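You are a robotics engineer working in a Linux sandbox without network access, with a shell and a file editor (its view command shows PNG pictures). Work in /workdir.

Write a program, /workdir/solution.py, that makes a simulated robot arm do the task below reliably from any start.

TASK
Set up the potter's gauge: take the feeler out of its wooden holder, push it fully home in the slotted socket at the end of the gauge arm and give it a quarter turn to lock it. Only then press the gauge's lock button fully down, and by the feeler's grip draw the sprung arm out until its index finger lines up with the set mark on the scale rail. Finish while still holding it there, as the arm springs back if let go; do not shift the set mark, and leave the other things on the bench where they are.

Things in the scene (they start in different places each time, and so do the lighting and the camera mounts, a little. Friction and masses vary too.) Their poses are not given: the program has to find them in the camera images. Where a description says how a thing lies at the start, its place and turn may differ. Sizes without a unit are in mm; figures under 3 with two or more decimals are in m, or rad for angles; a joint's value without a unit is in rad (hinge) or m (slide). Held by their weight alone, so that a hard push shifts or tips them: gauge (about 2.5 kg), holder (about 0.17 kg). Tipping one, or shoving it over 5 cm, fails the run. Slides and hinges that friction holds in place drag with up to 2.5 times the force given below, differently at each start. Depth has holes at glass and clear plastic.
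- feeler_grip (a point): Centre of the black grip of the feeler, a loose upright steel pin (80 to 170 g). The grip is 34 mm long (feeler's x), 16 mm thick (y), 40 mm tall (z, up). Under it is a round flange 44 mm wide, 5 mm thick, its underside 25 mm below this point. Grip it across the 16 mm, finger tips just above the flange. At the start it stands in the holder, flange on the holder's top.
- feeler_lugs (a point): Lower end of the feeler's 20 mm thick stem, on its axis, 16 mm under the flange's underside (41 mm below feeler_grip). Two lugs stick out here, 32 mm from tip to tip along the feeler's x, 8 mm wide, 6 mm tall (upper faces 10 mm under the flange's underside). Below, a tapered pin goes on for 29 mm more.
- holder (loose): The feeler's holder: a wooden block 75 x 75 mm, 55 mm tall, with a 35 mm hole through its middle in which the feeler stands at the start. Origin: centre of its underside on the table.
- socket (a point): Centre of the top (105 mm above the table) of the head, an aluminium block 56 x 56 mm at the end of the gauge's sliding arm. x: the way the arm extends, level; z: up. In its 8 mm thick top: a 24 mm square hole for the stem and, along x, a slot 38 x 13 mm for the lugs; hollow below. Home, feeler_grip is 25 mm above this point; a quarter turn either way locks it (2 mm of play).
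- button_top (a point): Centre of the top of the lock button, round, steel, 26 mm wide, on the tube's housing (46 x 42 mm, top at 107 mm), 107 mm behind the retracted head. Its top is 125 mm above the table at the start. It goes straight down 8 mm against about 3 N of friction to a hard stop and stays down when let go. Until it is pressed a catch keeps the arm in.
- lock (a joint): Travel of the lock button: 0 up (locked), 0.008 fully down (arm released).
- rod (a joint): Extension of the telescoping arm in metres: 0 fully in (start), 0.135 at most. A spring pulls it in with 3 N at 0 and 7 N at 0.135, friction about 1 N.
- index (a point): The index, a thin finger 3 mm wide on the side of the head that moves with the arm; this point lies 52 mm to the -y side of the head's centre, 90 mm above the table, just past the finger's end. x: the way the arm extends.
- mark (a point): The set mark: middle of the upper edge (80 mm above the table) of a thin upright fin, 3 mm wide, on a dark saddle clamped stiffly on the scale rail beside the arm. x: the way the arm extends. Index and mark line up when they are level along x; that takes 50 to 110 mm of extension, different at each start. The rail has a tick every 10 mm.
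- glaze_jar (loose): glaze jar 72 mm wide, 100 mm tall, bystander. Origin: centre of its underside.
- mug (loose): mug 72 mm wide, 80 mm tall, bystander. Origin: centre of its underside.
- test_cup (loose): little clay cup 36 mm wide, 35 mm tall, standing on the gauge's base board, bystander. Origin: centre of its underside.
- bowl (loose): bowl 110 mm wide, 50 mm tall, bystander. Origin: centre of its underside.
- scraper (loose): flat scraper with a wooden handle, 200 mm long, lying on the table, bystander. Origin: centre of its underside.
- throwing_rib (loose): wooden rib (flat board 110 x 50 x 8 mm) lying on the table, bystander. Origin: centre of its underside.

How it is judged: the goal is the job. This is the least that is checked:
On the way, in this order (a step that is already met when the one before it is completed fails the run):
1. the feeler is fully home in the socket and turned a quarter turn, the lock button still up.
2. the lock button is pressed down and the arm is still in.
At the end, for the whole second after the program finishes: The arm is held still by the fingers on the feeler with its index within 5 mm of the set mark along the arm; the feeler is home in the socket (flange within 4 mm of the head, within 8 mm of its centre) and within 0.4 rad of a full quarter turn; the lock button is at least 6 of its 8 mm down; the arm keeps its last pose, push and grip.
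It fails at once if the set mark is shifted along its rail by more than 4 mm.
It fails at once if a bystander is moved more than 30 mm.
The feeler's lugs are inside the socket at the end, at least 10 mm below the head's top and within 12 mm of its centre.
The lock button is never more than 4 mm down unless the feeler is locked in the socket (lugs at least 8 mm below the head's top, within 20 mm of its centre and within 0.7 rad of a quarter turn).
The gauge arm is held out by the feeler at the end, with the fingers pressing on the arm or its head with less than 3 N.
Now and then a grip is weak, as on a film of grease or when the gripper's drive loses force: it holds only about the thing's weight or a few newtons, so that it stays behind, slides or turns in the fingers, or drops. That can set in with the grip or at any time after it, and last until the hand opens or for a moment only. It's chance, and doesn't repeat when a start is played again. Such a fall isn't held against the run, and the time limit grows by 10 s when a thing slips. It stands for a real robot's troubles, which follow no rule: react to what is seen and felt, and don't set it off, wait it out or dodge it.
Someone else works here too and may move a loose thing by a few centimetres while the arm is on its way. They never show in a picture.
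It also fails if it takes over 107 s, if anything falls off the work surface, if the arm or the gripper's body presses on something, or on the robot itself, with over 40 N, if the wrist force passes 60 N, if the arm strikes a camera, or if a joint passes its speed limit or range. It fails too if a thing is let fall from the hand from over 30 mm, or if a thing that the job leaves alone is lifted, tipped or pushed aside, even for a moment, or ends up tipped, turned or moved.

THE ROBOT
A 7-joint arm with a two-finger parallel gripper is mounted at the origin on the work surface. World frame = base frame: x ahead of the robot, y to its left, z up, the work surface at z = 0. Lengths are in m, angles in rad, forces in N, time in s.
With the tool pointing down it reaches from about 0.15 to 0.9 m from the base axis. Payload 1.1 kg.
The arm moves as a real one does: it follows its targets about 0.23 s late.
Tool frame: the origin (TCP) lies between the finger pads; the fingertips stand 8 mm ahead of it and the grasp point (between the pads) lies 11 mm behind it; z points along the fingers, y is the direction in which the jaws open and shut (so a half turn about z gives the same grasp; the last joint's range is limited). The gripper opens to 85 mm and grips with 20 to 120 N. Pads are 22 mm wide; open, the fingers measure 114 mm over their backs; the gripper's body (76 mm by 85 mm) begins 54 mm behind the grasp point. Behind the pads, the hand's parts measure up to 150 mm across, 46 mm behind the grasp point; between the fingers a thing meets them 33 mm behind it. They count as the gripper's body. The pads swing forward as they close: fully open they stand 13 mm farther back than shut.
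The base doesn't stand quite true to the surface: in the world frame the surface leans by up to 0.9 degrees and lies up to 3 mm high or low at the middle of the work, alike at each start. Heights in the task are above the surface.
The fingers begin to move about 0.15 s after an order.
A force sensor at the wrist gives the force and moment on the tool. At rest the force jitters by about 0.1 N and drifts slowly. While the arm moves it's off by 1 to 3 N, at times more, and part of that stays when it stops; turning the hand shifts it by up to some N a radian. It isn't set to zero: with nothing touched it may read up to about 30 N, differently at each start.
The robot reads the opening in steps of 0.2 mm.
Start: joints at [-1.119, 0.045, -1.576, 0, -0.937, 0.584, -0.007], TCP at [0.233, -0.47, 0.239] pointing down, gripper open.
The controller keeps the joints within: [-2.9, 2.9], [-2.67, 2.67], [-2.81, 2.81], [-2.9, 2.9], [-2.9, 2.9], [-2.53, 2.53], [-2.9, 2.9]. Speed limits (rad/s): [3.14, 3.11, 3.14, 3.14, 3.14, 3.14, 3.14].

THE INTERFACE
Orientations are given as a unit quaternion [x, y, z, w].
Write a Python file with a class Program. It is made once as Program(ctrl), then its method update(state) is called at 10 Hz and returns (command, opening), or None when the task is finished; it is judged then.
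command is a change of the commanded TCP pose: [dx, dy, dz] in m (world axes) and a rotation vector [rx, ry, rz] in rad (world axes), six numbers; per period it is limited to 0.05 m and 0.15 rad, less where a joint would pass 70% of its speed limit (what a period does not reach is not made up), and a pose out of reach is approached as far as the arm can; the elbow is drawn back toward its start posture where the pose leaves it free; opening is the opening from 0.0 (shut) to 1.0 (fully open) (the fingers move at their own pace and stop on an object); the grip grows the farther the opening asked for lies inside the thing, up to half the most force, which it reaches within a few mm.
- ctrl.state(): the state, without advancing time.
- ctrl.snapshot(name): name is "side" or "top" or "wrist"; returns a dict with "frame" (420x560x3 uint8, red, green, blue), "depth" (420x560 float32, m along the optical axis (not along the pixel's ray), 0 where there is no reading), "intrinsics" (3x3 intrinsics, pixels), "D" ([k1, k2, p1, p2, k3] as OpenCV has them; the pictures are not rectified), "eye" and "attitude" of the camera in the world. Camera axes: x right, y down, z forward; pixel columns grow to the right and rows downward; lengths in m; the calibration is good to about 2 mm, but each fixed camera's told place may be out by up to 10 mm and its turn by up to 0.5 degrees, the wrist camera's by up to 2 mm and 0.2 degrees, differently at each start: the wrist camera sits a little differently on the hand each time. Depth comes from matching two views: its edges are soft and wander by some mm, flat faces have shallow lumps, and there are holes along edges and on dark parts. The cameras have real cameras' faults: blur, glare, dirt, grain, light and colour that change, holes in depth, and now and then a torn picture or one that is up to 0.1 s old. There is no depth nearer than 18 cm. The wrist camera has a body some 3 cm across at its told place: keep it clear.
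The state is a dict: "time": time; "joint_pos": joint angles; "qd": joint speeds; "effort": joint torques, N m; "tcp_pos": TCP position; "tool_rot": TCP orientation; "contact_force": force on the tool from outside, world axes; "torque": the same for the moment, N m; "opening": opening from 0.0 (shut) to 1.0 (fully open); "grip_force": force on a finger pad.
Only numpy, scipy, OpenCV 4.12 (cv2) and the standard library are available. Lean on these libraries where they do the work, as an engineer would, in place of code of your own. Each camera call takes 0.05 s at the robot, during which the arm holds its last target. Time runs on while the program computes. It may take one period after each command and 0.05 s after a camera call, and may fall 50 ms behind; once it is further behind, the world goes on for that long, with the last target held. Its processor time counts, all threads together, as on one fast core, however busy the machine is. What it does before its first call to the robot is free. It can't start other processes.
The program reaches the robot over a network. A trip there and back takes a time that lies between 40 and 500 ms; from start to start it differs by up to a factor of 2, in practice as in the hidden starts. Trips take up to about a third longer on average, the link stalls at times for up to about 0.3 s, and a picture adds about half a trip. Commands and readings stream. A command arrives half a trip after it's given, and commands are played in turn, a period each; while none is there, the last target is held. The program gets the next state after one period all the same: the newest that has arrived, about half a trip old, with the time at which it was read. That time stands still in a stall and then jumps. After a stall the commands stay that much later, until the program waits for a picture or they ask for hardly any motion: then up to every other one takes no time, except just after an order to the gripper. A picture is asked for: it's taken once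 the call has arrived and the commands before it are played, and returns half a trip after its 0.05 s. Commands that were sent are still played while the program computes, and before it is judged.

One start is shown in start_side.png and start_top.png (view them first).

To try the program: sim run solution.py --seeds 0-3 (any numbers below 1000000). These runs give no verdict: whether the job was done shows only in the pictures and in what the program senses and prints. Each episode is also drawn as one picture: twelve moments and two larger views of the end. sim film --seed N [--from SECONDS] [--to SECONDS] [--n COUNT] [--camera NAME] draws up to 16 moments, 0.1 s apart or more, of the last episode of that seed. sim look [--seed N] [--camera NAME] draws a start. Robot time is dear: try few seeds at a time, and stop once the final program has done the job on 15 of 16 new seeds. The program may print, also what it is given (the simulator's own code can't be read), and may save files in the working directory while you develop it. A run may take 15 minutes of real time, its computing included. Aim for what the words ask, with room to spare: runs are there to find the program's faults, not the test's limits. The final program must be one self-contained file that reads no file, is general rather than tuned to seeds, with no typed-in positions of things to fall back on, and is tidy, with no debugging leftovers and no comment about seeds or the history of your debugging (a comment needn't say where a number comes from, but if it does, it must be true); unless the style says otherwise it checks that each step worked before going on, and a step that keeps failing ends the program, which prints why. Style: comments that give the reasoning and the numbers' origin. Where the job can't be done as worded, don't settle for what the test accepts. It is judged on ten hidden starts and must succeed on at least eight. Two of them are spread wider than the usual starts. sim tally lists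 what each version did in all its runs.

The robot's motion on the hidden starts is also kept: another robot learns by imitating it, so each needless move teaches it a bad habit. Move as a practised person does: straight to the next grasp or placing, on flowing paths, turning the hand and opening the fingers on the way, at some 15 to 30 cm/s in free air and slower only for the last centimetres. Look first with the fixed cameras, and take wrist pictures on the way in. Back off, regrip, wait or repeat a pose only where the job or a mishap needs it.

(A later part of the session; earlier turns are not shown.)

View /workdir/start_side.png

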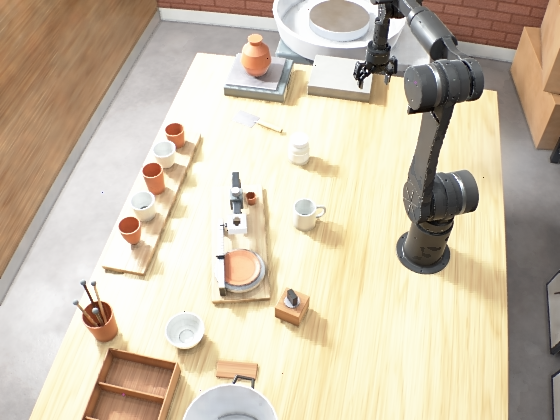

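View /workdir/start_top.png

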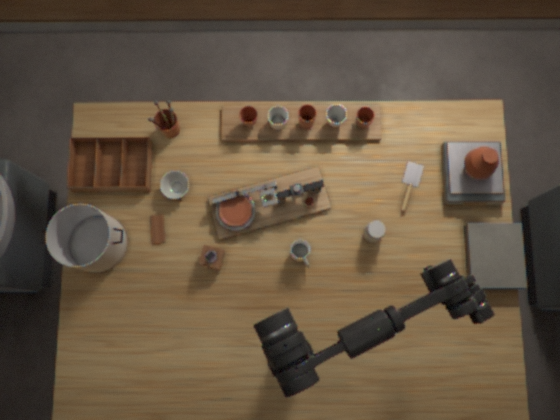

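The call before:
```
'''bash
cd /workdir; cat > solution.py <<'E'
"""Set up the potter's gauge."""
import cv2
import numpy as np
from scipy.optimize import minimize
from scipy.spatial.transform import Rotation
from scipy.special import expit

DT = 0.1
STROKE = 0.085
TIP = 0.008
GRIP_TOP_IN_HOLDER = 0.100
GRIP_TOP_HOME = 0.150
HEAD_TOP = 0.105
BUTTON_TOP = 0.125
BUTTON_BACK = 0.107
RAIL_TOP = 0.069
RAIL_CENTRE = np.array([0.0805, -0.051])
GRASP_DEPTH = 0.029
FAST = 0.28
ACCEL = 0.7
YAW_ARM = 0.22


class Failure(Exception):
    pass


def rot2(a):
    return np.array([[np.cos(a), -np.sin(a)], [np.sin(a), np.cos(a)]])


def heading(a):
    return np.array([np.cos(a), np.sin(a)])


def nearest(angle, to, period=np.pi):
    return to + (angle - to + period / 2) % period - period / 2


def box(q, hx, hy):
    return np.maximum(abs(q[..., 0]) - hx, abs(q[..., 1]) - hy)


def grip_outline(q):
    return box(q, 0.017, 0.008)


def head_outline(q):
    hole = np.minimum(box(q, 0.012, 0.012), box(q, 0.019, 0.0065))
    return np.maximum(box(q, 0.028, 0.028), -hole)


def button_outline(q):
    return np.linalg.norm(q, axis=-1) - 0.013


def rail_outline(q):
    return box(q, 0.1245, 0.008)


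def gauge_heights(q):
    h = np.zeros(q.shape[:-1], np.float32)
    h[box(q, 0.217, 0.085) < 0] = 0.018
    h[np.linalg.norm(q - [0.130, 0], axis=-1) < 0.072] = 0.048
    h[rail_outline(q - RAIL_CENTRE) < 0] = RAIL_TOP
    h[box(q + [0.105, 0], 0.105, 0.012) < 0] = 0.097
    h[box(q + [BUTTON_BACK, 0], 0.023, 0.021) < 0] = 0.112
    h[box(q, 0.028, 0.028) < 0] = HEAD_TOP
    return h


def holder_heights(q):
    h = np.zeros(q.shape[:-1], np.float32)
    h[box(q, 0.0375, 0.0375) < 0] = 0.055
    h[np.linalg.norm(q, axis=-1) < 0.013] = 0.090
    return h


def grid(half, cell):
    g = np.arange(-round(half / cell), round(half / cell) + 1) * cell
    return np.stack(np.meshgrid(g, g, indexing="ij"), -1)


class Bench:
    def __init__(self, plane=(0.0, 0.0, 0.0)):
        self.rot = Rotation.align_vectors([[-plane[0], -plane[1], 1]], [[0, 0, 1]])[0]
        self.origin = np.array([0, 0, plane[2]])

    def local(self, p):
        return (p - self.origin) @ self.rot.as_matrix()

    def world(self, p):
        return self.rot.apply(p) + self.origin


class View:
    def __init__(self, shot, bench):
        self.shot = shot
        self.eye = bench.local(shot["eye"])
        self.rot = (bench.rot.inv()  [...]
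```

View /workdir/pics/a.png

```text
seed 0: ran (27.94 s, 0.28 s of it while the program computed)
  peaks (forces smoothed over 0.04 s; joint_speed as a share of its limit): {'wrist_N': 34.01, 'joint_speed': 0.37}
  printed:
    0.0 survey [582.5 -57.5 z0.0 yaw72.0 s0.011] [497.5 -407.5 z0.0 yaw60.0 s0.011]
    2.4 grip [496.9 -402.6 z99.6 yaw-32.1 s0.830]
    5.2 grasped
    8.5 head [580.9 -56.9 z103.3 yaw72.5 s0.721]
    9.9 creep
    12.3 seat 0.1193
    15.5 turned
    17.1 locked [582.1 -58.8 z148.3 yaw-16.5 s0.753] [549.5 -158.4 z123.3 yaw-0.0 s0.823] [653.8 4.6 z67.8 yaw72.7 s0.754]
    17.1 mark 0.0970 136
    18.4 press 0.1313
    20.9 pressed
    23.4 pull
    25.9 end
    LOG L/14549030_9625.pkl
seed 1: ran (28.27 s, 0.29 s of it while the program computed)
  peaks (forces smoothed over 0.04 s; joint_speed as a share of its limit): {'wrist_N': 30.26, 'joint_speed': 0.37}
  printed:
    0.0 survey [602.5 7.5 z0.0 yaw106.0 s0.011] [517.5 -292.5 z0.0 yaw0.0 s0.007]
    2.7 grip [521.8 -305.3 z100.2 yaw-19.8 s0.793]
    5.4 grasped
    9.0 head [604.2 -9.9 z104.4 yaw104.8 s0.786]
    10.6 creep
    12.9 seat 0.1204
    16.1 turned
    17.8 locked [607.5 -13.0 z149.6 yaw15.2 s0.664] [632.8 -111.0 z124.6 yaw-0.0 s0.862] [634.7 82.0 z68.5 yaw104.7 s0.826]
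    17.8 mark 0.0699 118
    19.1 press 0.1326
    21.5 pressed
    24.1 pull
    26.0 end
    LOG L/13972088_9624.pkl
2 run
seed 1 drawn, picture: /workdir/pics/film_25_1.png
3.06 cmd  480.7 -405.1 149.9  -11.9 | tcp  471.3 -407.5 168.9   -0.0 | F  -0.7  -0.2   0.4 M -0.23 -0.17 -0.17 | gap 45 w 60.0 g 0
3.16 cmd  484.5 -404.6 142.8  -16.6 | tcp  471.3 -406.8 166.5   -0.6 | F  -1.0  -0.4  -0.4 M -0.24 -0.15 -0.18 | gap 45 w 50.5 g 0
3.26 cmd  488.2 -404.0 135.8  -21.3 | tcp  472.0 -405.9 163.2   -2.1 | F  -0.5  -0.1   0.2 M -0.21 -0.18 -0.19 | gap 45 w 44.9 g 0
3.36 cmd  492.0 -403.4 128.8  -26.0 | tcp  473.9 -405.3 159.3   -4.8 | F  -0.8  -1.0  -0.2 M -0.22 -0.16 -0.16 | gap 45 w 44.9 g 0
3.46 cmd  495.0 -402.9 121.0  -29.8 | tcp  476.2 -404.3 154.1   -8.4 | F  -0.8   0.1   0.3 M -0.21 -0.14 -0.16 | gap 45 w 44.9 g 0
3.56 cmd  496.4 -402.7 112.3  -31.5 | tcp  480.0 -404.0 148.1  -12.6 | F  -0.2  -1.2  -0.4 M -0.22 -0.13 -0.16 | gap 45 w 44.9 g 0
3.66 cmd  496.8 -402.6 102.8  -32.1 | tcp  483.8 -403.6 141.8  -17.0 | F  -1.3  -0.4  -0.6 M -0.19 -0.12 -0.12 | gap 45 w 44.9 g 0
3.76 cmd  496.9 -402.6  93.0  -32.1 | tcp  487.8 -403.3 135.2  -21.5 | F  -0.1  -0.2   0.6 M -0.17 -0.08 -0.12 | gap 45 w 44.9 g 0
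3.86 cmd  496.9 -402.6  83.1  -32.1 | tcp  491.7 -403.3 128.6  -25.5 | F  -0.2   0.2  -0.2 M -0.15 -0.07 -0.10 | gap 45 w 44.9 g 0
3.96 cmd  496.9 -402.6  74.0  -32.1 | tcp  495.0 -403.6 121.6  -28.4 | F  -0.5   0.5  -0.1 M -0.15 -0.08 -0.10 | gap 45 w 44.9 g 0
4.06 cmd  496.9 -402.6  70.6  -32.1 | tcp  496.6 -403.4 113.0  -30.2 | F  -0.2  -0.3   1.0 M -0.14 -0.06 -0.08 | gap 45 w 44.9 g 0
4.16 cmd  496.9 -402.6  70.6  -32.1 | tcp  497.2 -403.2 103.3  -31.2 | F  -0.2  -1.5  -0.3 M -0.13 -0.08 -0.07 | gap 45 w 44.9 g 0
4.26 cmd  496.9 -402.6  70.6  -32.1 | tcp  497.2 -403.0  93.3  -31.7 | F  -0.2  -0.6   0.6 M -0.13 -0.07 -0.10 | gap 0 w 44.9 g 0
4.36 cmd  496.9 -402.6  70.6  -32.1 | tcp  497.1 -402.7  83.9  -32.0 | F  -0.6  -0.0  -0.7 M -0.13 -0.08 -0.06 | gap 0 w 44.9 g 0
4.46 cmd  496.9 -402.6  70.6  -32.1 | tcp  496.9 -402.5  77.2  -32.1 | F  -0.0   0.4  -0.7 M -0.15 -0.05 -0.07 | gap 0 w 44.9 g 0
4.56 cmd  496.9 -402.6  70.6  -32.1 | tcp  497.0 -402.6  73.9  -32.1 | F  -0.2   0.5  -0.4 M -0.13 -0.07 -0.09 | gap 0 w 44.9 g 0
4.66 cmd  496.9 -402.6  70.6  -32.1 | tcp  497.3 -402.8  72.7  -32.1 | F  -0.4  -0.1  -0.1 M -0.14 -0.05 -0.09 | gap 0 w 35.4 g 0
4.76 cmd  496.9 -402.6  70.6  -32.1 | tcp  497.4 -402.9  72.2  -32.1 | F  -0.5  -0.0  -0.1 M -0.13 -0.05 -0.07 | gap 0 w 20.5 g 0
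4.86 cmd  496.9 -402.6  70.6  -32.1 | tcp  497.6 -402.9  72.2  -32.1 | F  -1.2   0.7   6.1 M -0.09  0.16 -0.10 | gap 0 w 15.1 g 60
4.96 cmd  496.9 -402.6  70.6  -32.1 | tcp  497.6 -402.9  72.2  -32.1 | F  -1.2   0.8   5.8 M -0.10  0.17 -0.08 | gap 0 w 15.1 g 60
5.06 cmd  496.9 -402.6  70.6  -32.1 | tcp  497.6 -402.9  72.2  -32.1 | F  -1.2   0.8   5.7 M -0.10  0.13 -0.08 | gap 0 w 15.1 g 60
  # 5.2 grasped
5.16 cmd  496.9 -402.6  74.1  -32.1 | tcp  497.6 -402.9  72.2  -32.1 | F  -1.3   0.7   5.8 M -0.11  0.15 -0.07 | gap 0 w 15.1 g 60
5.57 cmd  496.9 -402.6  84.4  -32.1 | tcp  497.6 -403.0  72.2  -32.1 | F  -1.4   0.9   6.0 M -0.04  0.18 -0.08 | gap 0 w 15.1 g 60
5.67 cmd  496.9 -402.6 101.5  -32.1 | tcp  497.6 -403.0  72.2  -32.1 | F  -1.4   1.0   6.1 M -0.04  0.18 -0.09 | gap 0 w 15.1 g 60
5.77 cmd  496.9 -402.6 121.3  -32.1 | tcp  497.6 -403.0  72.2  -32.1 | F  -1.4   1.0   5.9 M -0.05  0.20 -0.09 | gap 0 w 15.1 g 60
5.87 cmd  497.0 -402.1 141.0  -31.9 | tcp  497.6 -403.0  72.2  -32.1 | F  -1.4   1.0   6.1 M -0.06  0.19 -0.09 | gap 0 w 15.1 g 60
5.97 cmd  498.0 -398.0 159.7  -30.7 | tcp  496.2 -401.8  73.6  -32.1 | F   1.6  -0.6  -2.0 M -0.26 -0.30 -0.08 | gap 0 w 15.1 g 59
6.07 cmd  500.4 -388.5 175.9  -27.8 | tcp  495.1 -400.9  84.5  -32.1 | F  -0.7   0.9  -1.5 M -0.11 -0.06 -0.06 | gap 0 w 15.1 g 59
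6.17 cmd  504.3 -372.5 187.4  -23.0 | tcp  496.6 -402.2 103.2  -32.1 | F  -1.1  -0.6  -0.6 M -0.16 -0.10 -0.09 | gap 0 w 15.1 g 59
6.27 cmd  508.5 -355.8 197.2  -18.0 | tcp  497.8 -402.7 123.6  -32.0 | F  -1.7  -0.9  -0.9 M -0.17 -0.09 -0.09 | gap 0 w 15.1 g 59
6.37 cmd  512.7 -339.0 206.8  -12.9 | tcp  498.5 -400.7 142.9  -31.2 | F  -1.1  -0.9  -1.2 M -0.18 -0.07 -0.09 | gap 0 w 15.1 g 59
6.47 cmd  516.8 -322.1 214.5   -7.7 | tcp  500.1 -394.7 160.3  -29.3 | F  -1.5  -1.2  -0.9 M -0.18 -0.05 -0.08 | gap 0 w 15.1 g 59
6.57 cmd  520.9 -305.2 218.4   -2.1 | tcp  502.7 -384.2 175.0  -26.1 | F  -1.8  -1.6  -1.1 M -0.19 -0.08 -0.10 | gap 0 w 15.1 g 59
6.67 cmd  524.9 -288.5 218.8    3.5 | tcp  506.1 -370.3 187.4  -22.0 | F   0.8  -0.6  -1.3 M -0.16 -0.08 -0.11 | gap 0 w 15.1 g 59
6.77 cmd  528.8 -272.0 218.0    9.3 | tcp  510.4 -355.2 198.9  -17.4 | F  -0.7  -0.6  -1.5 M -0.20 -0.09 -0.12 | gap 0 w 15.1 g 59
6.87 cmd  532.7 -255.5 217.3   15.0 | tcp  515.6 -339.8 209.6  -12.4 | F  -0.2  -0.3   0.9 M -0.19 -0.13 -0.13 | gap 0 w 15.1 g 59
6.97 cmd  536.6 -239.0 216.6   20.7 | tcp  520.5 -323.7 217.4   -7.2 | F  -0.5  -0.3  -0.4 M -0.20 -0.16 -0.15 | gap 0 w 15.1 g 59
7.07 cmd  540.5 -222.5 215.8   26.4 | tcp  524.3 -306.9 221.0   -1.7 | F  -1.1  -0.5  -0.1 M -0.23 -0.17 -0.16 | gap 0 w 15.1 g 59
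7.17 cmd  544.4 -206.0 215.1   32.1 | tcp  527.4 -289.9 222.3    3.9 | F  -0.7   1.1   0.9 M -0.22 -0.19 -0.19 | gap 0 w 15.1 g 59
7.27 cmd  548.3 -189.5 214.4   37.8 | tcp  530.6 -273.1 222.4    9.6 | F  -1.6   0.4  -1.3 M -0.23 -0.23 -0.21 | gap 0 w 15.1 g 59
7.37 cmd  552.2 -173.0 213.6   43.5 | tcp  534.5 -256.7 222.0   15.2 | F  -0.3  -0.3  -0.8 M -0.25 -0.26 -0.22 | gap 0 w 15.1 g 59
7.47 cmd  556.1 -156.5 212.9   49.3 | tcp  538.3 -240.2 221.4   20.9 | F  -1.8   0.5  -1.0 M -0.23 -0.30 -0.24 | gap 0 w 15.1 g 59
7.57 cmd  560.0 -140.0 212.2   55.0 | tcp  542.2 -223.8 220.8   26.7 | F  -0.6  -0.1  -2.0 M -0.27 -0.31 -0.25 | gap 0 w 15.1 g 59
7.67 cmd  563.9 -123.5 211.5   60.7 | tcp  546.1 -207.4 220.1   32.4 | F  -2.0  -0.5  -2.0 M -0.22 -0.35 -0.27 | gap 0 w 15.1 g 59
7.77 cmd  567.3 -109.2 210.8   65.6 | tcp  550.0 -191.0 219.3   38.1 | F  -1.7  -0.2  -0.9 M -0.22 -0.37 -0.27 | gap 0 w 15.1 g 59
7.87 cmd  569.7  -99.0 210.4   69.2 | tcp  553.9 -174.6 218.6   43.8 | F  -0.6  -0.6  -0.3 M -0.24 -0.40 -0.31 | gap 0 w 15.1 g 59
7.97 cmd  571.2  -92.9 210.1   71.3 | tcp  557.9 -158.2 217.9   49.5 | F  -1.0  -0.6  -0.8 M -0.22 -0.42 -0.31 | gap 0 w 15.1 g 59
8.07 cmd  571.7  -90.8 210.0   72.0 | tcp  561.7 -142.0 217.2   55.2 | F  -1.5   0.4  -1.1 M -0.16 -0.43 -0.32 | gap 0 w 15.1 g 59
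8.17 cmd  571.7  -90.8 210.0   72.0 | tcp  565.1 -126.6 216.6   60.4 | F  -2.0  -0.8  -0.7 M -0.15 -0.47 -0.30 | gap 0 w 15.1 g 59
8.27 cmd  571.7  -90.8 210.0   72.0 | tcp  568.0 -113.6 216.4   64.8 | F  -0.3  -0.8  -1.3 M -0.13 -0.48 -0.32 | gap 0 w 15.1 g 59
8.37 cmd  571.7  -90.8 210.0   72.0 | tcp  569.9 -104.0 216.4   68.0 | F  -1.2  -1.8  -1.2 M -0.11 -0.51 -0.31 | gap 0 w 15.1 g 59
  # 8.5 head [580.9 -56.9 z103.3 yaw72.5 s0.721]
8.47 cmd  572.4  -88.3 207.6   72.0 | tcp  571.3  -97.8 216.2   70.1 | F  -1.2  -1.1  -1.0 M -0.11 -0.52 -0.32 | gap 0 w 15.1 g 59
8.88 cmd  574.4  -81.0 200.5   72.2 | tcp  571.4  -91.8 211.8   71.9 | F  -0.9  -1.2  -1.4 M -0.15 -0.51 -0.31 | gap 0 w 15.1 g 59
8.97 cmd  577.2  -70.4 190.4   72.3 | tcp  571.5  -91.6 211.2   71.9 | F  -0.8  -1.4  -0.9 M -0.15 -0.50 -0.32 | gap 0 w 15.1 g 59
9.07 cmd  579.6  -61.8 180.5   72.4 | tcp  571.8  -91.2 210.7   72.0 | F  -0.9  -1.5  -0.8 M -0.15 -0.49 -0.33 | gap 0 w 15.1 g 59
9.18 cmd  580.4  -58.7 173.9   72.5 | tcp  572.4  -89.7 209.3   72.1 | F  -0.9  -1.6  -0.8 M -0.16 -0.50 -0.34 | gap 0 w 15.1 g 59
9.28 cmd  580.8  -57.3 168.1   72.5 | tcp  573.8  -85.5 205.3   72.1 | F  -0.7  -1.6  -0.3 M -0.17 -0.50 -0.32 | gap 0 w 15.1 g 59
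9.38 cmd  580.9  -56.9 162.1   72.5 | tcp  575.7  -78.2 198.1   72.2 | F  -0.9  -1.4  -0.6 M -0.16 -0.50 -0.32 | gap 0 w 15.1 g 59
9.47 cmd  580.9  -56.9 156.1   72.5 | tcp  577.6  -70.0 189.4   72.4 | F  -0.7  -1.3  -0.6 M -0.13 -0.51 -0.35 | gap 0 w 15.1 g 59
9.57 cmd  580.9  -56.9 150.2   72.5 | tcp  579.0  -64.0 181.3   72.5 | F  -0.3  -1.0  -1.4 M -0.12 -0.50 -0.34 | gap 0 w 15.1 g 59
9.68 cmd  580.9  -56.9 144.2   72.5 | tcp  580.0  -60.5 174.6   72.5 | F  -0.3  -1.5  -0.5 M -0.13 -0.50 -0.32 | gap 0 w 15.1 g 59
9.78 cmd  580.9  -56.9 139.3   72.5 | tcp  580.6  -58.7 168.5   72.5 | F  -0.7  -0.9  -1.0 M -0.14 -0.51 -0.31 | gap 0 w 15.1 g 59
  # 9.9 creep
9.88 cmd  580.9  -56.9 138.3   72.5 | tcp  580.9  -58.0 162.5   72.5 | F  -1.1  -0.9  -0.9 M -0.12 -0.50 -0.31 | gap 0 w 15.1 g 59
9.97 cmd  580.9  -56.9 137.3   72.5 | tcp  581.1  -57.7 156.5   72.5 | F  -1.7  -0.8  -1.2 M -0.15 -0.50 -0.32 | gap 0 w 15.1 g 59
10.07 cmd  580.9  -56.9 136.3   72.5 | tcp  581.1  -57.5 150.6   72.5 | F  -0.8  -0.5  -1.1 M -0.14 -0.52 -0.32 | gap 0 w 15.1 g 59
10.18 cmd  580.9  -56.9 135.3   72.5 | tcp  580.9  -57.4 145.3   72.5 | F  -0.9  -0.7  -1.1 M -0.15 -0.50 -0.33 | gap 0 w 15.1 g 59
10.28 cmd  580.9  -56.9 134.3   72.5 | tcp  580.9  -57.3 141.8   72.5 | F  -1.2  -1.4  -1.1 M -0.14 -0.50 -0.32 | gap 0 w 15.1 g 59
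10.38 cmd  580.9  -56.9 133.3   72.5 | tcp  581.0  -57.2 139.9   72.5 | F  -0.8  -1.3  -1.1 M -0.15 -0.49 -0.33 | gap 0 w 15.1 g 59
10.47 cmd  580.9  -56.9 132.3   72.5 | tcp  581.2  -57.2 138.5   72.5 | F  -0.6  -1.1  -0.9 M -0.14 -0.50 -0.33 | gap 0 w 15.1 g 59
10.57 cmd  580.9  -56.9 131.3   72.5 | tcp  581.2  -57.2 137.3   72.5 | F  -0.9  -1.2  -0.8 M -0.14 -0.50 -0.33 | gap 0 w 15.1 g 59
10.68 cmd  580.9  -56.9 130.3   72.5 | tcp  581.2  -57.2 136.2   72.5 | F  -0.6  -1.3  -0.6 M -0.15 -0.50 -0.33 | gap 0 w 15.1 g 59
10.78 cmd  580.9  -56.9 129.3   72.5 | tcp  581.1  -57.2 135.1   72.5 | F  -1.0  -1.3  -0.8 M -0.14 -0.49 -0.34 | gap 0 w 15.1 g 59
10.88 cmd  580.9  -56.9 128.3   72.5 | tcp  581.1  -57.2 134.0   72.5 | F  -0.9  -1.3  -0.9 M -0.13 -0.48 -0.33 | gap 0 w 15.1 g 59
10.97 cmd  580.9  -56.9 127.3   72.5 | tcp  581.1  -57.2 133.0   72.5 | F  -0.7  -1.3  -1.0 M -0.14 -0.49 -0.31 | gap 0 w 15.1 g 59
11.07 cmd  580.9  -56.9 126.3   72.5 | tcp  581.1  -57.2 132.0   72.5 | F  -0.8  -1.1  -1.3 M -0.15 -0.51 -0.30 | gap 0 w 15.1 g 59
11.18 cmd  580.9  -56.9 125.3   72.5 | tcp  581.1  -57.2 131.0   72.5 | F  -1.2  -1.1  -1.2 M -0.14 -0.51 -0.32 | gap 0 w 15.1 g 59
11.28 cmd  580.9  -56.9 124.3   72.5 | tcp  581.1  -57.2 130.0   72.5 | F  -1.1  -1.1  -0.9 M -0.14 -0.50 -0.33 | gap 0 w 15.1 g 59
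11.38 cmd  580.9  -56.9 123.3   72.5 | tcp  581.1  -57.2 129.0   72.5 | F  -0.9  -1.4  -1.1 M -0.16 -0.49 -0.32 | gap 0 w 15.1 g 59
11.47 cmd  580.9  -56.9 122.3   72.5 | tcp  581.1  -57.2 128.0   72.5 | F  -0.7  -1.2  -1.6 M -0.15 -0.50 -0.32 | gap 0 w 15.1 g 59
11.57 cmd  580.9  -56.9 121.3   72.5 | tcp  581.1  -57.2 127.0   72.5 | F  -0.8  -1.1  -1.0 M -0.13 -0.51 -0.34 | gap 0 w 15.1 g 59
11.68 cmd  580.9  -56.9 120.3   72.5 | tcp  581.1  -57.2 126.0   72.5 | F  -0.9  -1.4  -0.8 M -0.13 -0.50 -0.31 | gap 0 w 15.1 g 59
11.78 cmd  580.9  -56.9 119.3   72.5 | tcp  581.1  -57.2 125.0   72.5 | F  -0.7  -1.3  -0.8 M -0.13 -0.51 -0.31 | gap 0 w 15.1 g 59
11.88 cmd  580.9  -56.9 118.3   72.5 | tcp  581.1  -57.2 124.0   72.5 | F  -0.9  -1.4  -1.2 M -0.14 -0.52 -0.34 | gap 0 w 15.1 g 59
11.97 cmd  580.9  -56.9 117.3   72.5 | tcp  581.1  -57.2 123.0   72.5 | F  -0.5  -1.4  -1.1 M -0.12 -0.50 -0.32 | gap 0 w 15.1 g 59
12.07 cmd  580.9  -56.9 116.3   72.5 | tcp  581.1  -57.2 122.0   72.5 | F  -0.6  -1.0  -1.1 M -0.13 -0.49 -0.32 | gap 0 w 15.1 g 59
12.18 cmd  580.9  -56.9 115.3   72.5 | tcp  581.1  -57.2 121.0   72.5 | F  -0.7  -1.2  -1.1 M -0.14 -0.50 -0.33 | gap 0 w 15.1 g 59
  # 12.3 seat 0.1193
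12.28 cmd  580.9  -56.9 115.3   72.5 | tcp  581.3  -57.2 120.8   72.5 | F  -2.2  -0.8   5.3 M -0.20 -0.24 -0.35 | gap 0 w 15.1 g 60
12.38 cmd  580.9  -56.9 115.3   72.5 | tcp  581.8  -57.2 120.8   72.5 | F  -2.9  -0.5  11.0 M -0.25 -0.05 -0.35 | gap 0 w 15.1 g 60
12.47 cmd  580.9  -56.9 115.3   72.5 | tcp  582.2  -57.3 120.7   72.5 | F  -3.7  -0.6  15.5 M -0.31  0.18 -0.33 | gap 0 w 15.1 g 61
12.57 cmd  580.9  -56.9 115.3   72.5 | tcp  582.2  -57.3 120.7   72.5 | F  -4.9  -0.3  19.4 M -0.24  0.45 -0.34 | gap 0 w 15.1 g 62
12.68 cmd  580.9  -56.9 115.3   72.5 | tcp  582.2  -57.3 120.7   72.5 | F  -5.2  -0.2  20.8 M -0.20  0.51 -0.33 | gap 0 w 15.1 g 62
12.78 cmd  580.9  -56.9 115.3   72.5 | tcp  582.3  -57.3 120.7   72.5 | F  -5.8  -0.2  21.5 M -0.23  0.61 -0.33 | gap 0 w 15.1 g 62
12.88 cmd  580.9  -56.9 115.3   72.5 | tcp  582.3  -57.3 120.7   72.5 | F  -5.8  -0.0  21.8 M -0.24  0.62 -0.34 | gap 0 w 15.1 g 62
12.97 cmd  580.9  -56.9 115.3   72.5 | tcp  582.3  -57.3 120.7   72.5 | F  -5.8  -0.1  21.9 M -0.21  0.63 -0.33 | gap 0 w 15.1 g 62
13.07 cmd  580.9  -56.9 121.2   72.5 | tcp  582.3  -57.3 120.7   72.5 | F  -5.8  -0.1  21.8 M -0.21  0.64 -0.34 | gap 0 w 15.1 g 62
13.18 cmd  580.9  -56.9 121.2   72.5 | tcp  582.3  -57.3 120.7   72.5 | F  -5.8  -0.1  22.0 M -0.25  0.62 -0.34 | gap 0 w 15.1 g 62
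13.28 cmd  580.9  -56.9 121.2   72.5 | tcp  582.3  -57.3 120.7   72.5 | F  -5.8  -0.1  21.9 M -0.22  0.63 -0.35 | gap 0 w 15.1 g 62
13.38 cmd  580.9  -56.9 121.2   71.7 | tcp  582.3  -57.3 120.7   72.5 | F  -5.7  -0.1  22.0 M -0.23  0.63 -0.34 | gap 0 w 15.1 g 62
13.47 cmd  580.9  -56.9 121.2   69.1 | tcp  582.3  -57.3 120.7   72.5 | F  -5.9  -0.2  22.0 M -0.23  0.63 -0.34 | gap 0 w 15.1 g 62
13.57 cmd  580.9  -56.9 121.2   64.9 | tcp  582.3  -57.3 120.7   72.5 | F  -5.8  -0.2  21.9 M -0.24  0.63 -0.33 | gap 0 w 15.1 g 62
13.68 cmd  580.9  -56.9 121.2   59.0 | tcp  582.3  -57.3 120.7   72.4 | F  -4.9  -0.2  21.6 M -0.27  0.46 -0.29 | gap 0 w 15.1 g 62
13.78 cmd  580.9  -56.9 121.2   52.1 | tcp  582.3  -57.3 120.7   71.9 | F  -3.7  -0.1  21.1 M -0.21  0.20 -0.25 | gap 0 w 15.1 g 62
13.88 cmd  580.9  -56.9 121.2   45.0 | tcp  582.4  -57.3 120.7   70.3 | F  -3.4   0.5  20.3 M -0.13  0.08 -0.25 | gap 0 w 15.1 g 62
< truncated lines 144-150 >
...w 15.1 g 62
14.68 cmd  580.9  -56.9 121.2   -9.9 | tcp  582.5  -57.3 120.7   23.7 | F   0.0  -1.5  18.5 M -0.68 -0.31 -0.20 | gap 0 w 15.1 g 62
14.78 cmd  580.9  -56.9 121.2  -14.1 | tcp  582.5  -57.2 120.7   16.7 | F   0.3  -1.7  19.7 M -0.66 -0.27 -0.17 | gap 0 w 15.1 g 62
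14.88 cmd  580.9  -56.9 121.2  -16.6 | tcp  582.5  -57.1 120.7    9.7 | F   0.0  -2.0  17.8 M -0.62 -0.22 -0.15 | gap 0 w 15.1 g 62
14.97 cmd  580.9  -56.9 121.2  -17.5 | tcp  582.5  -57.0 120.7    2.8 | F  -0.4  -0.8  18.6 M -0.63 -0.17 -0.12 | gap 0 w 15.1 g 62
15.07 cmd  580.9  -56.9 121.2  -17.5 | tcp  582.5  -57.0 120.7   -3.5 | F  -0.3  -0.7  19.1 M -0.62 -0.13 -0.09 | gap 0 w 15.1 g 62
15.18 cmd  580.9  -56.9 121.2  -17.5 | tcp  582.5  -56.9 120.7   -8.7 | F  -0.0  -0.7  18.9 M -0.59 -0.11 -0.07 | gap 0 w 15.1 g 62
15.28 cmd  580.9  -56.9 121.2  -17.5 | tcp  582.5  -56.9 120.7  -12.6 | F   0.2  -1.1  18.4 M -0.60 -0.06 -0.07 | gap 0 w 15.1 g 62
15.38 cmd  580.9  -56.9 121.2  -17.5 | tcp  582.5  -56.9 120.7  -15.0 | F   0.3  -1.4  18.8 M -0.57 -0.03 -0.06 | gap 0 w 15.1 g 62
  # 15.5 turned
15.47 cmd  580.9  -56.9 121.2  -17.5 | tcp  582.5  -56.8 120.7  -16.3 | F   0.1  -1.1  18.7 M -0.57 -0.05 -0.07 | gap 40 w 15.1 g 62
15.57 cmd  580.9  -56.9 121.2  -17.5 | tcp  582.5  -56.8 120.7  -16.9 | F  -0.0  -1.3  18.8 M -0.58 -0.04 -0.06 | gap 40 w 15.1 g 62
15.68 cmd  580.9  -56.9 121.2  -17.5 | tcp  582.5  -56.8 120.7  -17.2 | F   0.4  -1.1  18.6 M -0.58 -0.04 -0.06 | gap 40 w 15.1 g 62
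15.78 cmd  580.9  -56.9 121.2  -17.5 | tcp  582.5  -56.8 120.7  -17.4 | F   0.2  -1.0  18.5 M -0.57 -0.05 -0.06 | gap 40 w 15.1 g 62
15.88 cmd  580.9  -56.9 124.4  -17.5 | tcp  582.1  -56.7 120.2  -17.5 | F   0.4  -0.1   0.4 M -0.19 -0.16 -0.13 | gap 40 w 24.8 g 0
15.97 cmd  580.9  -56.9 134.2  -17.5 | tcp  582.1  -56.7 120.2  -17.5 | F  -0.4   0.1   0.6 M -0.19 -0.12 -0.11 | gap 40 w 39.1 g 0
16.07 cmd  580.9  -56.9 150.6  -17.5 | tcp  582.0  -56.6 120.2  -17.5 | F  -0.5  -0.1   0.1 M -0.18 -0.11 -0.13 | gap 40 w 40.0 g 0
16.18 cmd  580.4  -58.4 169.8  -17.5 | tcp  581.5  -56.6 120.1  -17.5 | F  -0.7  -0.0   0.1 M -0.19 -0.11 -0.13 | gap 40 w 40.0 g 0
16.27 cmd  577.6  -67.5 186.5  -17.5 | tcp  580.2  -56.5 120.9  -17.5 | F  -0.2  -0.4  -0.3 M -0.19 -0.12 -0.13 | gap 40 w 40.0 g 0
16.38 cmd  571.6  -86.4 195.2  -17.5 | tcp  578.6  -56.6 126.2  -17.5 | F  -1.3  -0.8  -0.8 M -0.18 -0.10 -0.13 | gap 40 w 40.0 g 0
16.48 cmd  566.8 -101.8 197.9  -17.5 | tcp  579.6  -56.8 138.5  -17.5 | F  -0.9  -0.1  -0.4 M -0.18 -0.13 -0.12 | gap 40 w 40.0 g 0
16.57 cmd  563.9 -111.0 199.5  -17.5 | tcp  580.7  -57.2 154.9  -17.4 | F  -1.0   0.2  -0.2 M -0.16 -0.13 -0.11 | gap 40 w 40.0 g 0
16.68 cmd  562.9 -114.1 200.0  -17.5 | tcp  580.1  -62.0 171.6  -17.3 | F  -0.8   1.6   1.1 M -0.15 -0.13 -0.13 | gap 40 w 40.0 g 0
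16.77 cmd  562.9 -114.1 200.0  -17.5 | tcp  576.9  -73.7 184.6  -17.3 | F  -1.3   0.6   1.0 M -0.18 -0.12 -0.12 | gap 40 w 40.0 g 0
16.88 cmd  562.9 -114.1 200.0  -17.5 | tcp  572.3  -88.3 192.3  -17.4 | F  -0.2  -0.4   0.8 M -0.20 -0.09 -0.12 | gap 40 w 40.0 g 0
16.98 cmd  562.9 -114.1 200.0  -17.5 | tcp  568.0 -100.4 196.2  -17.6 | F  -1.1  -0.5   0.3 M -0.23 -0.10 -0.12 | gap 40 w 40.0 g 0
  # 17.1 locked [582.1 -58.8 z148.3 yaw-16.5 s0.753] [549.5 -158.4 z123.3 yaw-0.0 s0.823] [653.8 4.6 z67.8 yaw72.7 s0.754]
  # 17.1 mark 0.0970 136
17.07 cmd  562.3 -116.3 198.3  -17.5 | tcp  565.2 -108.0 198.3  -17.6 | F  -0.3  -0.9   0.6 M -0.21 -0.10 -0.14 | gap 0 w 40.0 g 0
17.55 cmd  560.3 -122.8 193.1  -17.5 | tcp  563.1 -114.1 200.5  -17.4 | F  -0.5  -0.0  -0.2 M -0.20 -0.11 -0.14 | gap 0 w 40.0 g 0
17.65 cmd  557.0 -133.7 184.5  -17.5 | tcp  563.1 -114.3 200.6  -17.5 | F  -0.6  -0.1  -0.3 M -0.20 -0.13 -0.14 | gap 0 w 40.0 g 0
17.75 cmd  553.3 -146.1 173.8  -17.5 | tcp  563.0 -114.5 200.6  -17.5 | F  -0.7  -0.0  -0.2 M -0.18 -0.10 -0.13 | gap 0 w 40.0 g 0
17.85 cmd  551.1 -153.2 165.1  -17.5 | tcp  562.7 -115.9 200.6  -17.4 | F  -0.4   0.5  -0.3 M -0.18 -0.10 -0.12 | gap 0 w 30.5 g 0
17.95 cmd  549.9 -157.2 157.1  -17.5 | tcp  561.8 -119.9 199.8  -17.4 | F  -0.5   1.3   1.1 M -0.17 -0.12 -0.12 | gap 0 w 15.6 g 0
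18.05 cmd  549.5 -158.4 148.2  -17.5 | tcp  560.0 -127.2 194.9  -17.4 | F  -0.9   0.2   0.7 M -0.14 -0.10 -0.13 | gap 0 w 1.1 g 0
18.15 cmd  549.5 -158.4 139.5  -17.5 | tcp  557.0 -136.8 186.3  -17.5 | F  -1.6  -0.2  -0.2 M -0.18 -0.11 -0.11 | gap 0 w 0.0 g 0
18.25 cmd  549.5 -158.4 135.3  -17.5 | tcp  553.9 -145.5 176.1  -17.5 | F  -1.7  -1.0  -0.6 M -0.20 -0.09 -0.13 | gap 0 w 0.0 g 0
  # 18.4 press 0.1313
18.35 cmd  549.5 -158.4 134.3  -17.5 | tcp  551.7 -151.8 166.4  -17.6 | F  -0.3  -0.3   0.7 M -0.21 -0.09 -0.12 | gap 0 w 0.0 g 0
18.45 cmd  549.5 -158.4 133.3  -17.5 | tcp  550.7 -155.5 157.3  -17.5 | F  -1.1  -0.1   0.2 M -0.20 -0.11 -0.12 | gap 0 w 0.0 g 0
18.55 cmd  549.5 -158.4 132.3  -17.5 | tcp  550.1 -157.2 148.7  -17.5 | F  -1.2  -0.0   0.5 M -0.20 -0.10 -0.11 | gap 0 w 0.0 g 0
18.65 cmd  549.5 -158.4 131.3  -17.5 | tcp  549.7 -157.8 142.0  -17.5 | F  -0.9   0.2  -0.7 M -0.19 -0.10 -0.12 | gap 0 w 0.0 g 0
18.75 cmd  549.5 -158.4 130.3  -17.5 | tcp  549.6 -158.1 138.2  -17.5 | F  -0.6  -0.2   0.2 M -0.19 -0.12 -0.11 | gap 0 w 0.0 g 0
18.85 cmd  549.5 -158.4 129.3  -17.5 | tcp  549.8 -158.3 136.1  -17.5 | F  -0.7   0.3  -0.0 M -0.19 -0.13 -0.13 | gap 0 w 0.0 g 0
18.95 cmd  549.5 -158.4 128.3  -17.5 | tcp  549.9 -158.5 134.7  -17.5 | F  -0.4   0.1  -0.1 M -0.18 -0.12 -0.11 | gap 0 w 0.0 g 0
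19.05 cmd  549.5 -158.4 127.3  -17.5 | tcp  549.9 -158.6 133.4  -17.5 | F  -0.5  -0.3   0.2 M -0.18 -0.11 -0.13 | gap 0 w 0.0 g 0
19.15 cmd  549.5 -158.4 126.3  -17.5 | tcp  549.8 -158.6 132.2  -17.5 | F  -0.6  -0.3   0.2 M -0.19 -0.14 -0.13 | gap 0 w 0.0 g 0
19.25 cmd  549.5 -158.4 125.3  -17.5 | tcp  549.8 -158.7 131.1  -17.5 | F  -1.4   0.4   5.1 M -0.13 -0.06 -0.11 | gap 0 w 0.0 g 3
19.35 cmd  549.5 -158.4 124.3  -17.5 | tcp  549.9 -158.8 130.9  -17.5 | F  -1.9   0.9   5.7 M  0.02  0.14 -0.12 | gap 0 w 0.0 g 3
19.45 cmd  549.5 -158.4 123.3  -17.5 | tcp  549.9 -158.8 130.0  -17.5 | F  -2.1   1.2   5.9 M  0.01  0.16 -0.14 | gap 0 w 0.0 g 3
19.55 cmd  549.5 -158.4 122.3  -17.5 | tcp  549.9 -158.8 129.0  -17.5 | F  -1.8   0.9   5.6 M -0.00  0.13 -0.11 | gap 0 w 0.0 g 3
19.65 cmd  549.5 -158.4 121.3  -17.5 | tcp  549.9 -158.8 128.0  -17.5 | F  -1.7   1.2   5.9 M -0.00  0.11 -0.11 | gap 0 w 0.0 g 3
19.75 cmd  549.5 -158.4 120.3  -17.5 | tcp  549.9 -158.8 127.0  -17.5 | F  -2.0   0.9   6.0 M -0.00  0.13 -0.13 | gap 0 w 0.0 g 3
19.85 cmd  549.5 -158.4 119.3  -17.5 | tcp  549.8 -158.8 126.0  -17.5 | F  -2.0   0.8   5.6 M  0.00  0.13 -0.13 | gap 0 w 0.0 g 3
19.95 cmd  549.5 -158.4 118.3  -17.5 | tcp  549.8 -158.8 125.0  -17.5 | F  -1.9   0.7   6.0 M  0.00  0.14 -0.10 | gap 0 w 0.0 g 3
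20.05 cmd  549.5 -158.4 117.3  -17.5 | tcp  549.9 -158.8 124.0  -17.5 | F  -1.9   0.8   5.6 M  0.01  0.11 -0.14 | gap 0 w 0.0 g 3
20.15 cmd  549.5 -158.4 116.3  -17.5 | tcp  549.9 -158.8 123.1  -17.5 | F  -2.2   0.9  11.8 M  0.04  0.28 -0.12 | gap 0 w 0.0 g 6
20.25 cmd  549.5 -158.4 116.3  -17.5 | tcp  550.0 -158.8 123.1  -17.5 | F  -3.6   1.6  13.3 M  0.12  0.48 -0.11 | gap 0 w 0.0 g 7
20.35 cmd  549.5 -158.4 116.3  -17.5 | tcp  550.1 -158.9 123.0  -17.5 | F  -5.1   2.0  19.8 M  0.21  0.80 -0.12 | gap 0 w 0.0 g 10
20.45 cmd  549.5 -158.4 116.3  -17.5 | tcp  550.2 -158.9 123.0  -17.5 | F  -6.3   2.4  24.3 M  0.30  1.05 -0.11 | gap 0 w 0.0 g 12
20.55 cmd  549.5 -158.4 116.3  -17.5 | tcp  550.2 -158.9 122.9  -17.5 | F  -7.4   2.7  28.0 M  0.35  1.26 -0.13 | gap 0 w 0.0 g 14
20.65 cmd  549.5 -158.4 116.3  -17.5 | tcp  550.3 -158.9 122.9  -17.5 | F  -7.8   2.9  30.8 M  0.39  1.37 -0.11 | gap 0 w 0.0 g 15
20.75 cmd  549.5 -158.4 116.3  -17.5 | tcp  550.3 -158.9 122.9  -17.5 | F  -8.0   2.9  31.4 M  0.41  1.40 -0.11 | gap 0 w 0.0 g 16
  # 20.9 pressed
20.85 cmd  549.5 -158.4 119.5  -17.5 | tcp  550.3 -158.9 122.9  -17.5 | F  -8.5   3.0  32.1 M  0.45  1.49 -0.11 | gap 40 w 0.0 g 16
20.95 cmd  549.5 -158.4 129.1  -17.5 | tcp  550.3 -158.9 122.9  -17.5 | F  -8.4   3.2  32.1 M  0.44  1.50 -0.11 | gap 40 w 0.0 g 16
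21.05 cmd  549.5 -158.4 145.0  -17.5 | tcp  550.3 -158.9 122.9  -17.5 | F  -8.4   3.1  32.1 M  0.42  1.49 -0.13 | gap 40 w 0.0 g 16
21.15 cmd  550.1 -156.5 163.9  -17.5 | tcp  550.3 -158.9 122.9  -17.5 | F  -8.4   3.2  32.0 M  0.45  1.49 -0.12 | gap 40 w 0.0 g 16
21.25 cmd  553.5 -145.5 178.8  -17.5 | tcp  550.8 -159.0 123.0  -17.5 | F  -3.3   3.2  34.5 M  0.47  0.53 -0.12 | gap 40 w 9.3 g 17
21.35 cmd  560.2 -123.9 184.8  -17.5 | tcp  550.9 -159.1 123.1  -17.5 | F  -0.2  -0.2  -0.1 M -0.18 -0.14 -0.12 | gap 40 w 24.4 g 0
21.45 cmd  568.0  -98.8 185.0  -17.5 | tcp  547.7 -158.2 128.5  -17.5 | F  -1.2  -0.2  -1.0 M -0.18 -0.07 -0.12 | gap 40 w 38.9 g 0
21.55 cmd  574.1  -78.8 183.1  -17.5 | tcp  548.6 -158.0 144.5  -17.6 | F  -2.2   0.3   0.2 M -0.23 -0.11 -0.14 | gap 40 w 40.0 g 0
21.65 cmd  578.0  -66.2 176.8  -17.5 | tcp  552.3 -153.2 162.5  -17.7 | F  -1.0   0.3   0.7 M -0.23 -0.11 -0.12 | gap 40 w 40.0 g 0
21.75 cmd  580.1  -59.6 167.8  -17.5 | tcp  557.5 -139.5 175.0  -17.7 | F  -0.7   0.4   0.7 M -0.21 -0.11 -0.11 | gap 40 w 40.0 g 0
21.85 cmd  580.8  -57.1 156.7  -17.5 | tcp  563.5 -120.1 181.2  -17.6 | F   0.9  -0.2   1.6 M -0.19 -0.11 -0.13 | gap 40 w 40.0 g 0
21.95 cmd  580.9  -56.9 145.3  -17.5 | tcp  569.6 -100.2 184.7  -17.4 | F  -0.0   0.9   1.0 M -0.16 -0.12 -0.11 | gap 40 w 40.0 g 0
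22.05 cmd  580.9  -56.9 133.8  -17.5 | tcp  573.4  -83.3 183.5  -17.4 | F  -0.7   0.3   0.8 M -0.13 -0.08 -0.13 | gap 40 w 40.0 g 0
22.15 cmd  580.9  -56.9 124.4  -17.5 | tcp  576.8  -71.6 178.0  -17.4 | F  -0.7   0.5  -0.3 M -0.16 -0.10 -0.12 | gap 40 w 40.0 g 0
22.25 cmd  580.9  -56.9 121.2  -17.5 | tcp  580.9  -65.0 169.5  -17.4 | F  -0.9   0.0   0.9 M -0.16 -0.14 -0.12 | gap 40 w 40.0 g 0
22.35 cmd  580.9  -56.9 121.2  -17.5 | tcp  581.1  -61.4 157.6  -17.4 | F  -0.9   1.0  -0.3 M -0.16 -0.09 -0.12 | gap 40 w 40.0 g 0
22.45 cmd  580.9  -56.9 121.2  -17.5 | tcp  580.8  -59.7 145.5  -17.5 | F  -0.7   0.6  -0.0 M -0.17 -0.10 -0.14 | gap 40 w 40.0 g 0
22.55 cmd  580.9  -56.9 121.2  -17.5 | tcp  580.6  -58.6 135.1  -17.5 | F  -0.8  -0.1  -0.7 M -0.18 -0.12 -0.14 | gap 0 w 40.0 g 0
22.65 cmd  580.9  -56.9 121.2  -17.5 | tcp  580.5  -58.1 128.0  -17.5 | F  -1.2  -0.0   0.0 M -0.18 -0.10 -0.12 | gap 0 w 40.0 g 0
22.75 cmd  580.9  -56.9 121.2  -17.5 | tcp  580.7  -57.8 124.7  -17.5 | F  -0.7   0.1   0.1 M -0.16 -0.11 -0.12 | gap 0 w 40.0 g 0
22.85 cmd  580.9  -56.9 121.2  -17.5 | tcp  581.1  -57.6 123.4  -17.5 | F  -0.3   0.3  -0.0 M -0.17 -0.10 -0.12 | gap 0 w 40.0 g 0
22.95 cmd  580.9  -56.9 121.2  -17.5 | tcp  581.2  -57.4 122.8  -17.5 | F  -0.7   0.2   0.1 M -0.19 -0.13 -0.13 | gap 0 w 30.5 g 0
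23.05 cmd  580.9  -56.9 121.2  -17.5 | tcp  581.3  -57.3 122.5  -17.5 | F  -1.0  -0.8   4.2 M -0.63  0.04 -0.13 | gap 0 w 15.6 g 10
23.15 cmd  580.9  -56.9 121.2  -17.5 | tcp  581.4  -57.3 122.6  -17.5 | F  -1.6  -0.3   7.0 M -0.37  0.14 -0.13 | gap 0 w 15.1 g 60
23.25 cmd  580.9  -56.9 121.2  -17.5 | tcp  581.4  -57.3 122.6  -17.5 | F  -0.8  -0.3   5.4 M -0.30  0.00 -0.12 | gap 0 w 15.1 g 60
23.35 cmd  580.9  -56.9 121.2  -17.5 | tcp  581.5  -57.3 122.5  -17.5 | F  -0.4  -0.1   0.8 M -0.28 -0.11 -0.13 | gap 0 w 15.8 g 8
  # 23.4 pull
23.45 cmd  581.9  -53.8 121.2  -17.5 | tcp  581.3  -57.3 122.1  -17.5 | F  -0.5   0.2   0.4 M -0.15 -0.15 -0.11 | gap 0 w 16.0 g 3
23.55 cmd  583.6  -48.3 121.2  -17.5 | tcp  581.1  -57.3 121.8  -17.5 | F  -0.3   0.3   0.4 M -0.14 -0.15 -0.13 | gap 0 w 16.0 g 3
23.65 cmd  585.3  -42.7 121.2  -17.5 | tcp  581.1  -57.3 121.8  -17.5 | F  -0.4   0.1   0.4 M -0.15 -0.13 -0.12 | gap 0 w 16.0 g 3
23.75 cmd  587.0  -37.2 121.2  -17.5 | tcp  581.1  -57.0 121.7  -17.5 | F  -0.8  -0.4   0.4 M -0.29 -0.11 -0.13 | gap 0 w 16.0 g 3
23.85 cmd  588.8  -31.7 121.2  -17.5 | tcp  581.2  -55.4 121.3  -17.5 | F  -0.4  -0.3   0.5 M -0.28 -0.09 -0.14 | gap 0 w 16.0 g 3
23.95 cmd  590.5  -26.2 121.2  -17.5 | tcp  581.3  -52.0 120.4  -17.5 | F   0.0  -0.7   0.2 M -0.28 -0.11 -0.13 | gap 0 w 16.0 g 3
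24.05 cmd  592.2  -20.6 121.2  -17.5 | tcp  581.8  -47.7 119.4  -17.5 | F  -2.4  -3.6   0.0 M -0.99  0.13 -0.12 | gap 0 w 17.5 g 2
24.15 cmd  593.9  -15.1 121.2  -17.5 | tcp  584.1  -42.8 119.9  -17.5 | F  -2.3  -4.1   0.6 M -1.02  0.17 -0.12 | gap 0 w 18.4 g 3
24.25 cmd  595.6   -9.6 121.2  -17.5 | tcp  586.6  -37.4 120.8  -17.5 | F  -1.5  -4.5   0.5 M -1.06  0.18 -0.11 | gap 0 w 19.2 g 2
24.35 cmd  597.3   -4.0 121.2  -17.5 | tcp  588.6  -32.0 121.3  -17.5 | F  -2.3  -4.9   1.0 M -1.08  0.18 -0.10 | gap 0 w 19.2 g 2
24.45 cmd  599.0    1.5 121.2  -17.5 | tcp  590.5  -26.5 121.5  -17.5 | F  -2.8  -5.3   0.7 M -1.13  0.20 -0.13 | gap 0 w 19.2 g 3
24.55 cmd  600.8    7.0 121.2  -17.5 | tcp  592.1  -21.0 121.5  -17.5 | F  -2.1  -5.2   0.7 M -1.16  0.20 -0.13 | gap 0 w 19.2 g 3
24.65 cmd  602.5   12.5 121.2  -17.5 | tcp  593.8  -15.5 121.5  -17.5 | F  -2.8  -5.1   0.5 M -1.18  0.22 -0.10 | gap 0 w 19.2 g 3
24.75 cmd  604.2   18.1 121.2  -17.5 | tcp  595.4  -10.0 121.5  -17.5 | F  -2.9  -5.6   0.2 M -1.17  0.22 -0.11 | gap 0 w 19.4 g 3
24.85 cmd  605.9   23.6 121.2  -17.5 | tcp  597.2   -4.5 121.5  -17.5 | F  -1.9  -5.1  -0.1 M -1.13  0.20 -0.10 | gap 0 w 23.1 g 3
24.95 cmd  607.6   29.1 121.2  -17.5 | tcp  598.9    0.8 121.7  -17.5 | F  -2.5  -7.4  -1.4 M -1.74  0.40 -0.10 | gap 0 w 17.3 g 14
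25.05 cmd  609.3   34.6 121.2  -17.5 | tcp  600.5    6.3 121.4  -17.5 | F  -2.1  -6.2   0.1 M -1.47  0.21 -0.11 | gap 0 w 15.1 g 63
25.15 cmd  610.3   37.7 121.2  -17.5 | tcp  602.1   11.8 121.4  -17.5 | F  -2.7  -6.7   0.4 M -1.47  0.24 -0.08 | gap 0 w 15.1 g 63
25.25 cmd  610.3   37.7 121.2  -17.5 | tcp  603.7   17.3 121.3  -17.5 | F  -1.8  -7.4   0.6 M -1.50  0.26 -0.09 | gap 0 w 15.1 g 63
25.35 cmd  610.3   37.7 121.2  -17.5 | tcp  605.4   22.7 121.3  -17.5 | F  -3.4  -6.8   0.5 M -1.53  0.28 -0.08 | gap 0 w 15.1 g 63
25.45 cmd  610.3   37.7 121.2  -17.5 | tcp  606.9   28.0 121.3  -17.5 | F  -2.7  -6.5   0.2 M -1.51  0.28 -0.11 | gap 0 w 15.1 g 63
25.55 cmd  610.3   37.7 121.2  -17.5 | tcp  608.2   32.3 121.3  -17.5 | F  -2.3  -6.6   0.3 M -1.49  0.29 -0.10 | gap 0 w 15.1 g 63
25.65 cmd  610.3   37.7 121.2  -17.5 | tcp  608.9   34.7 121.2  -17.4 | F  -2.5  -6.3   0.4 M -1.47  0.29 -0.11 | gap 0 w 15.1 g 63
25.75 cmd  610.3   37.7 121.2  -17.5 | tcp  609.3   35.8 121.2  -17.5 | F  -2.6  -6.2   0.8 M -1.48  0.28 -0.10 | gap 0 w 15.1 g 63
  # 25.9 end
25.85 cmd  610.3   37.7 121.2  -17.5 | tcp  609.4   36.3 121.3  -17.5 | F  -2.5  -6.4   0.5 M -1.49  0.27 -0.11 | gap 0 w 15.1 g 63
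26.27 cmd  610.3   37.7 121.2  -17.5 | tcp  609.5   36.7 121.3  -17.5 | F  -2.6  -6.4   0.5 M -1.48  0.28 -0.10 | gap 0 w 15.1 g 63
26.37 cmd  610.3   37.7 121.2  -17.5 | tcp  609.5   36.7 121.3  -17.5 | F  -2.6  -6.4   0.5 M -1.46  0.27 -0.08 | gap 0 w 15.1 g 63
26.47 cmd  610.3   37.7 121.2  -17.5 | tcp  609.5   36.7 121.3  -17.5 | F  -2.5  -6.3   0.5 M -1.48  0.30 -0.10 | gap 0 w 15.1 g 63
```

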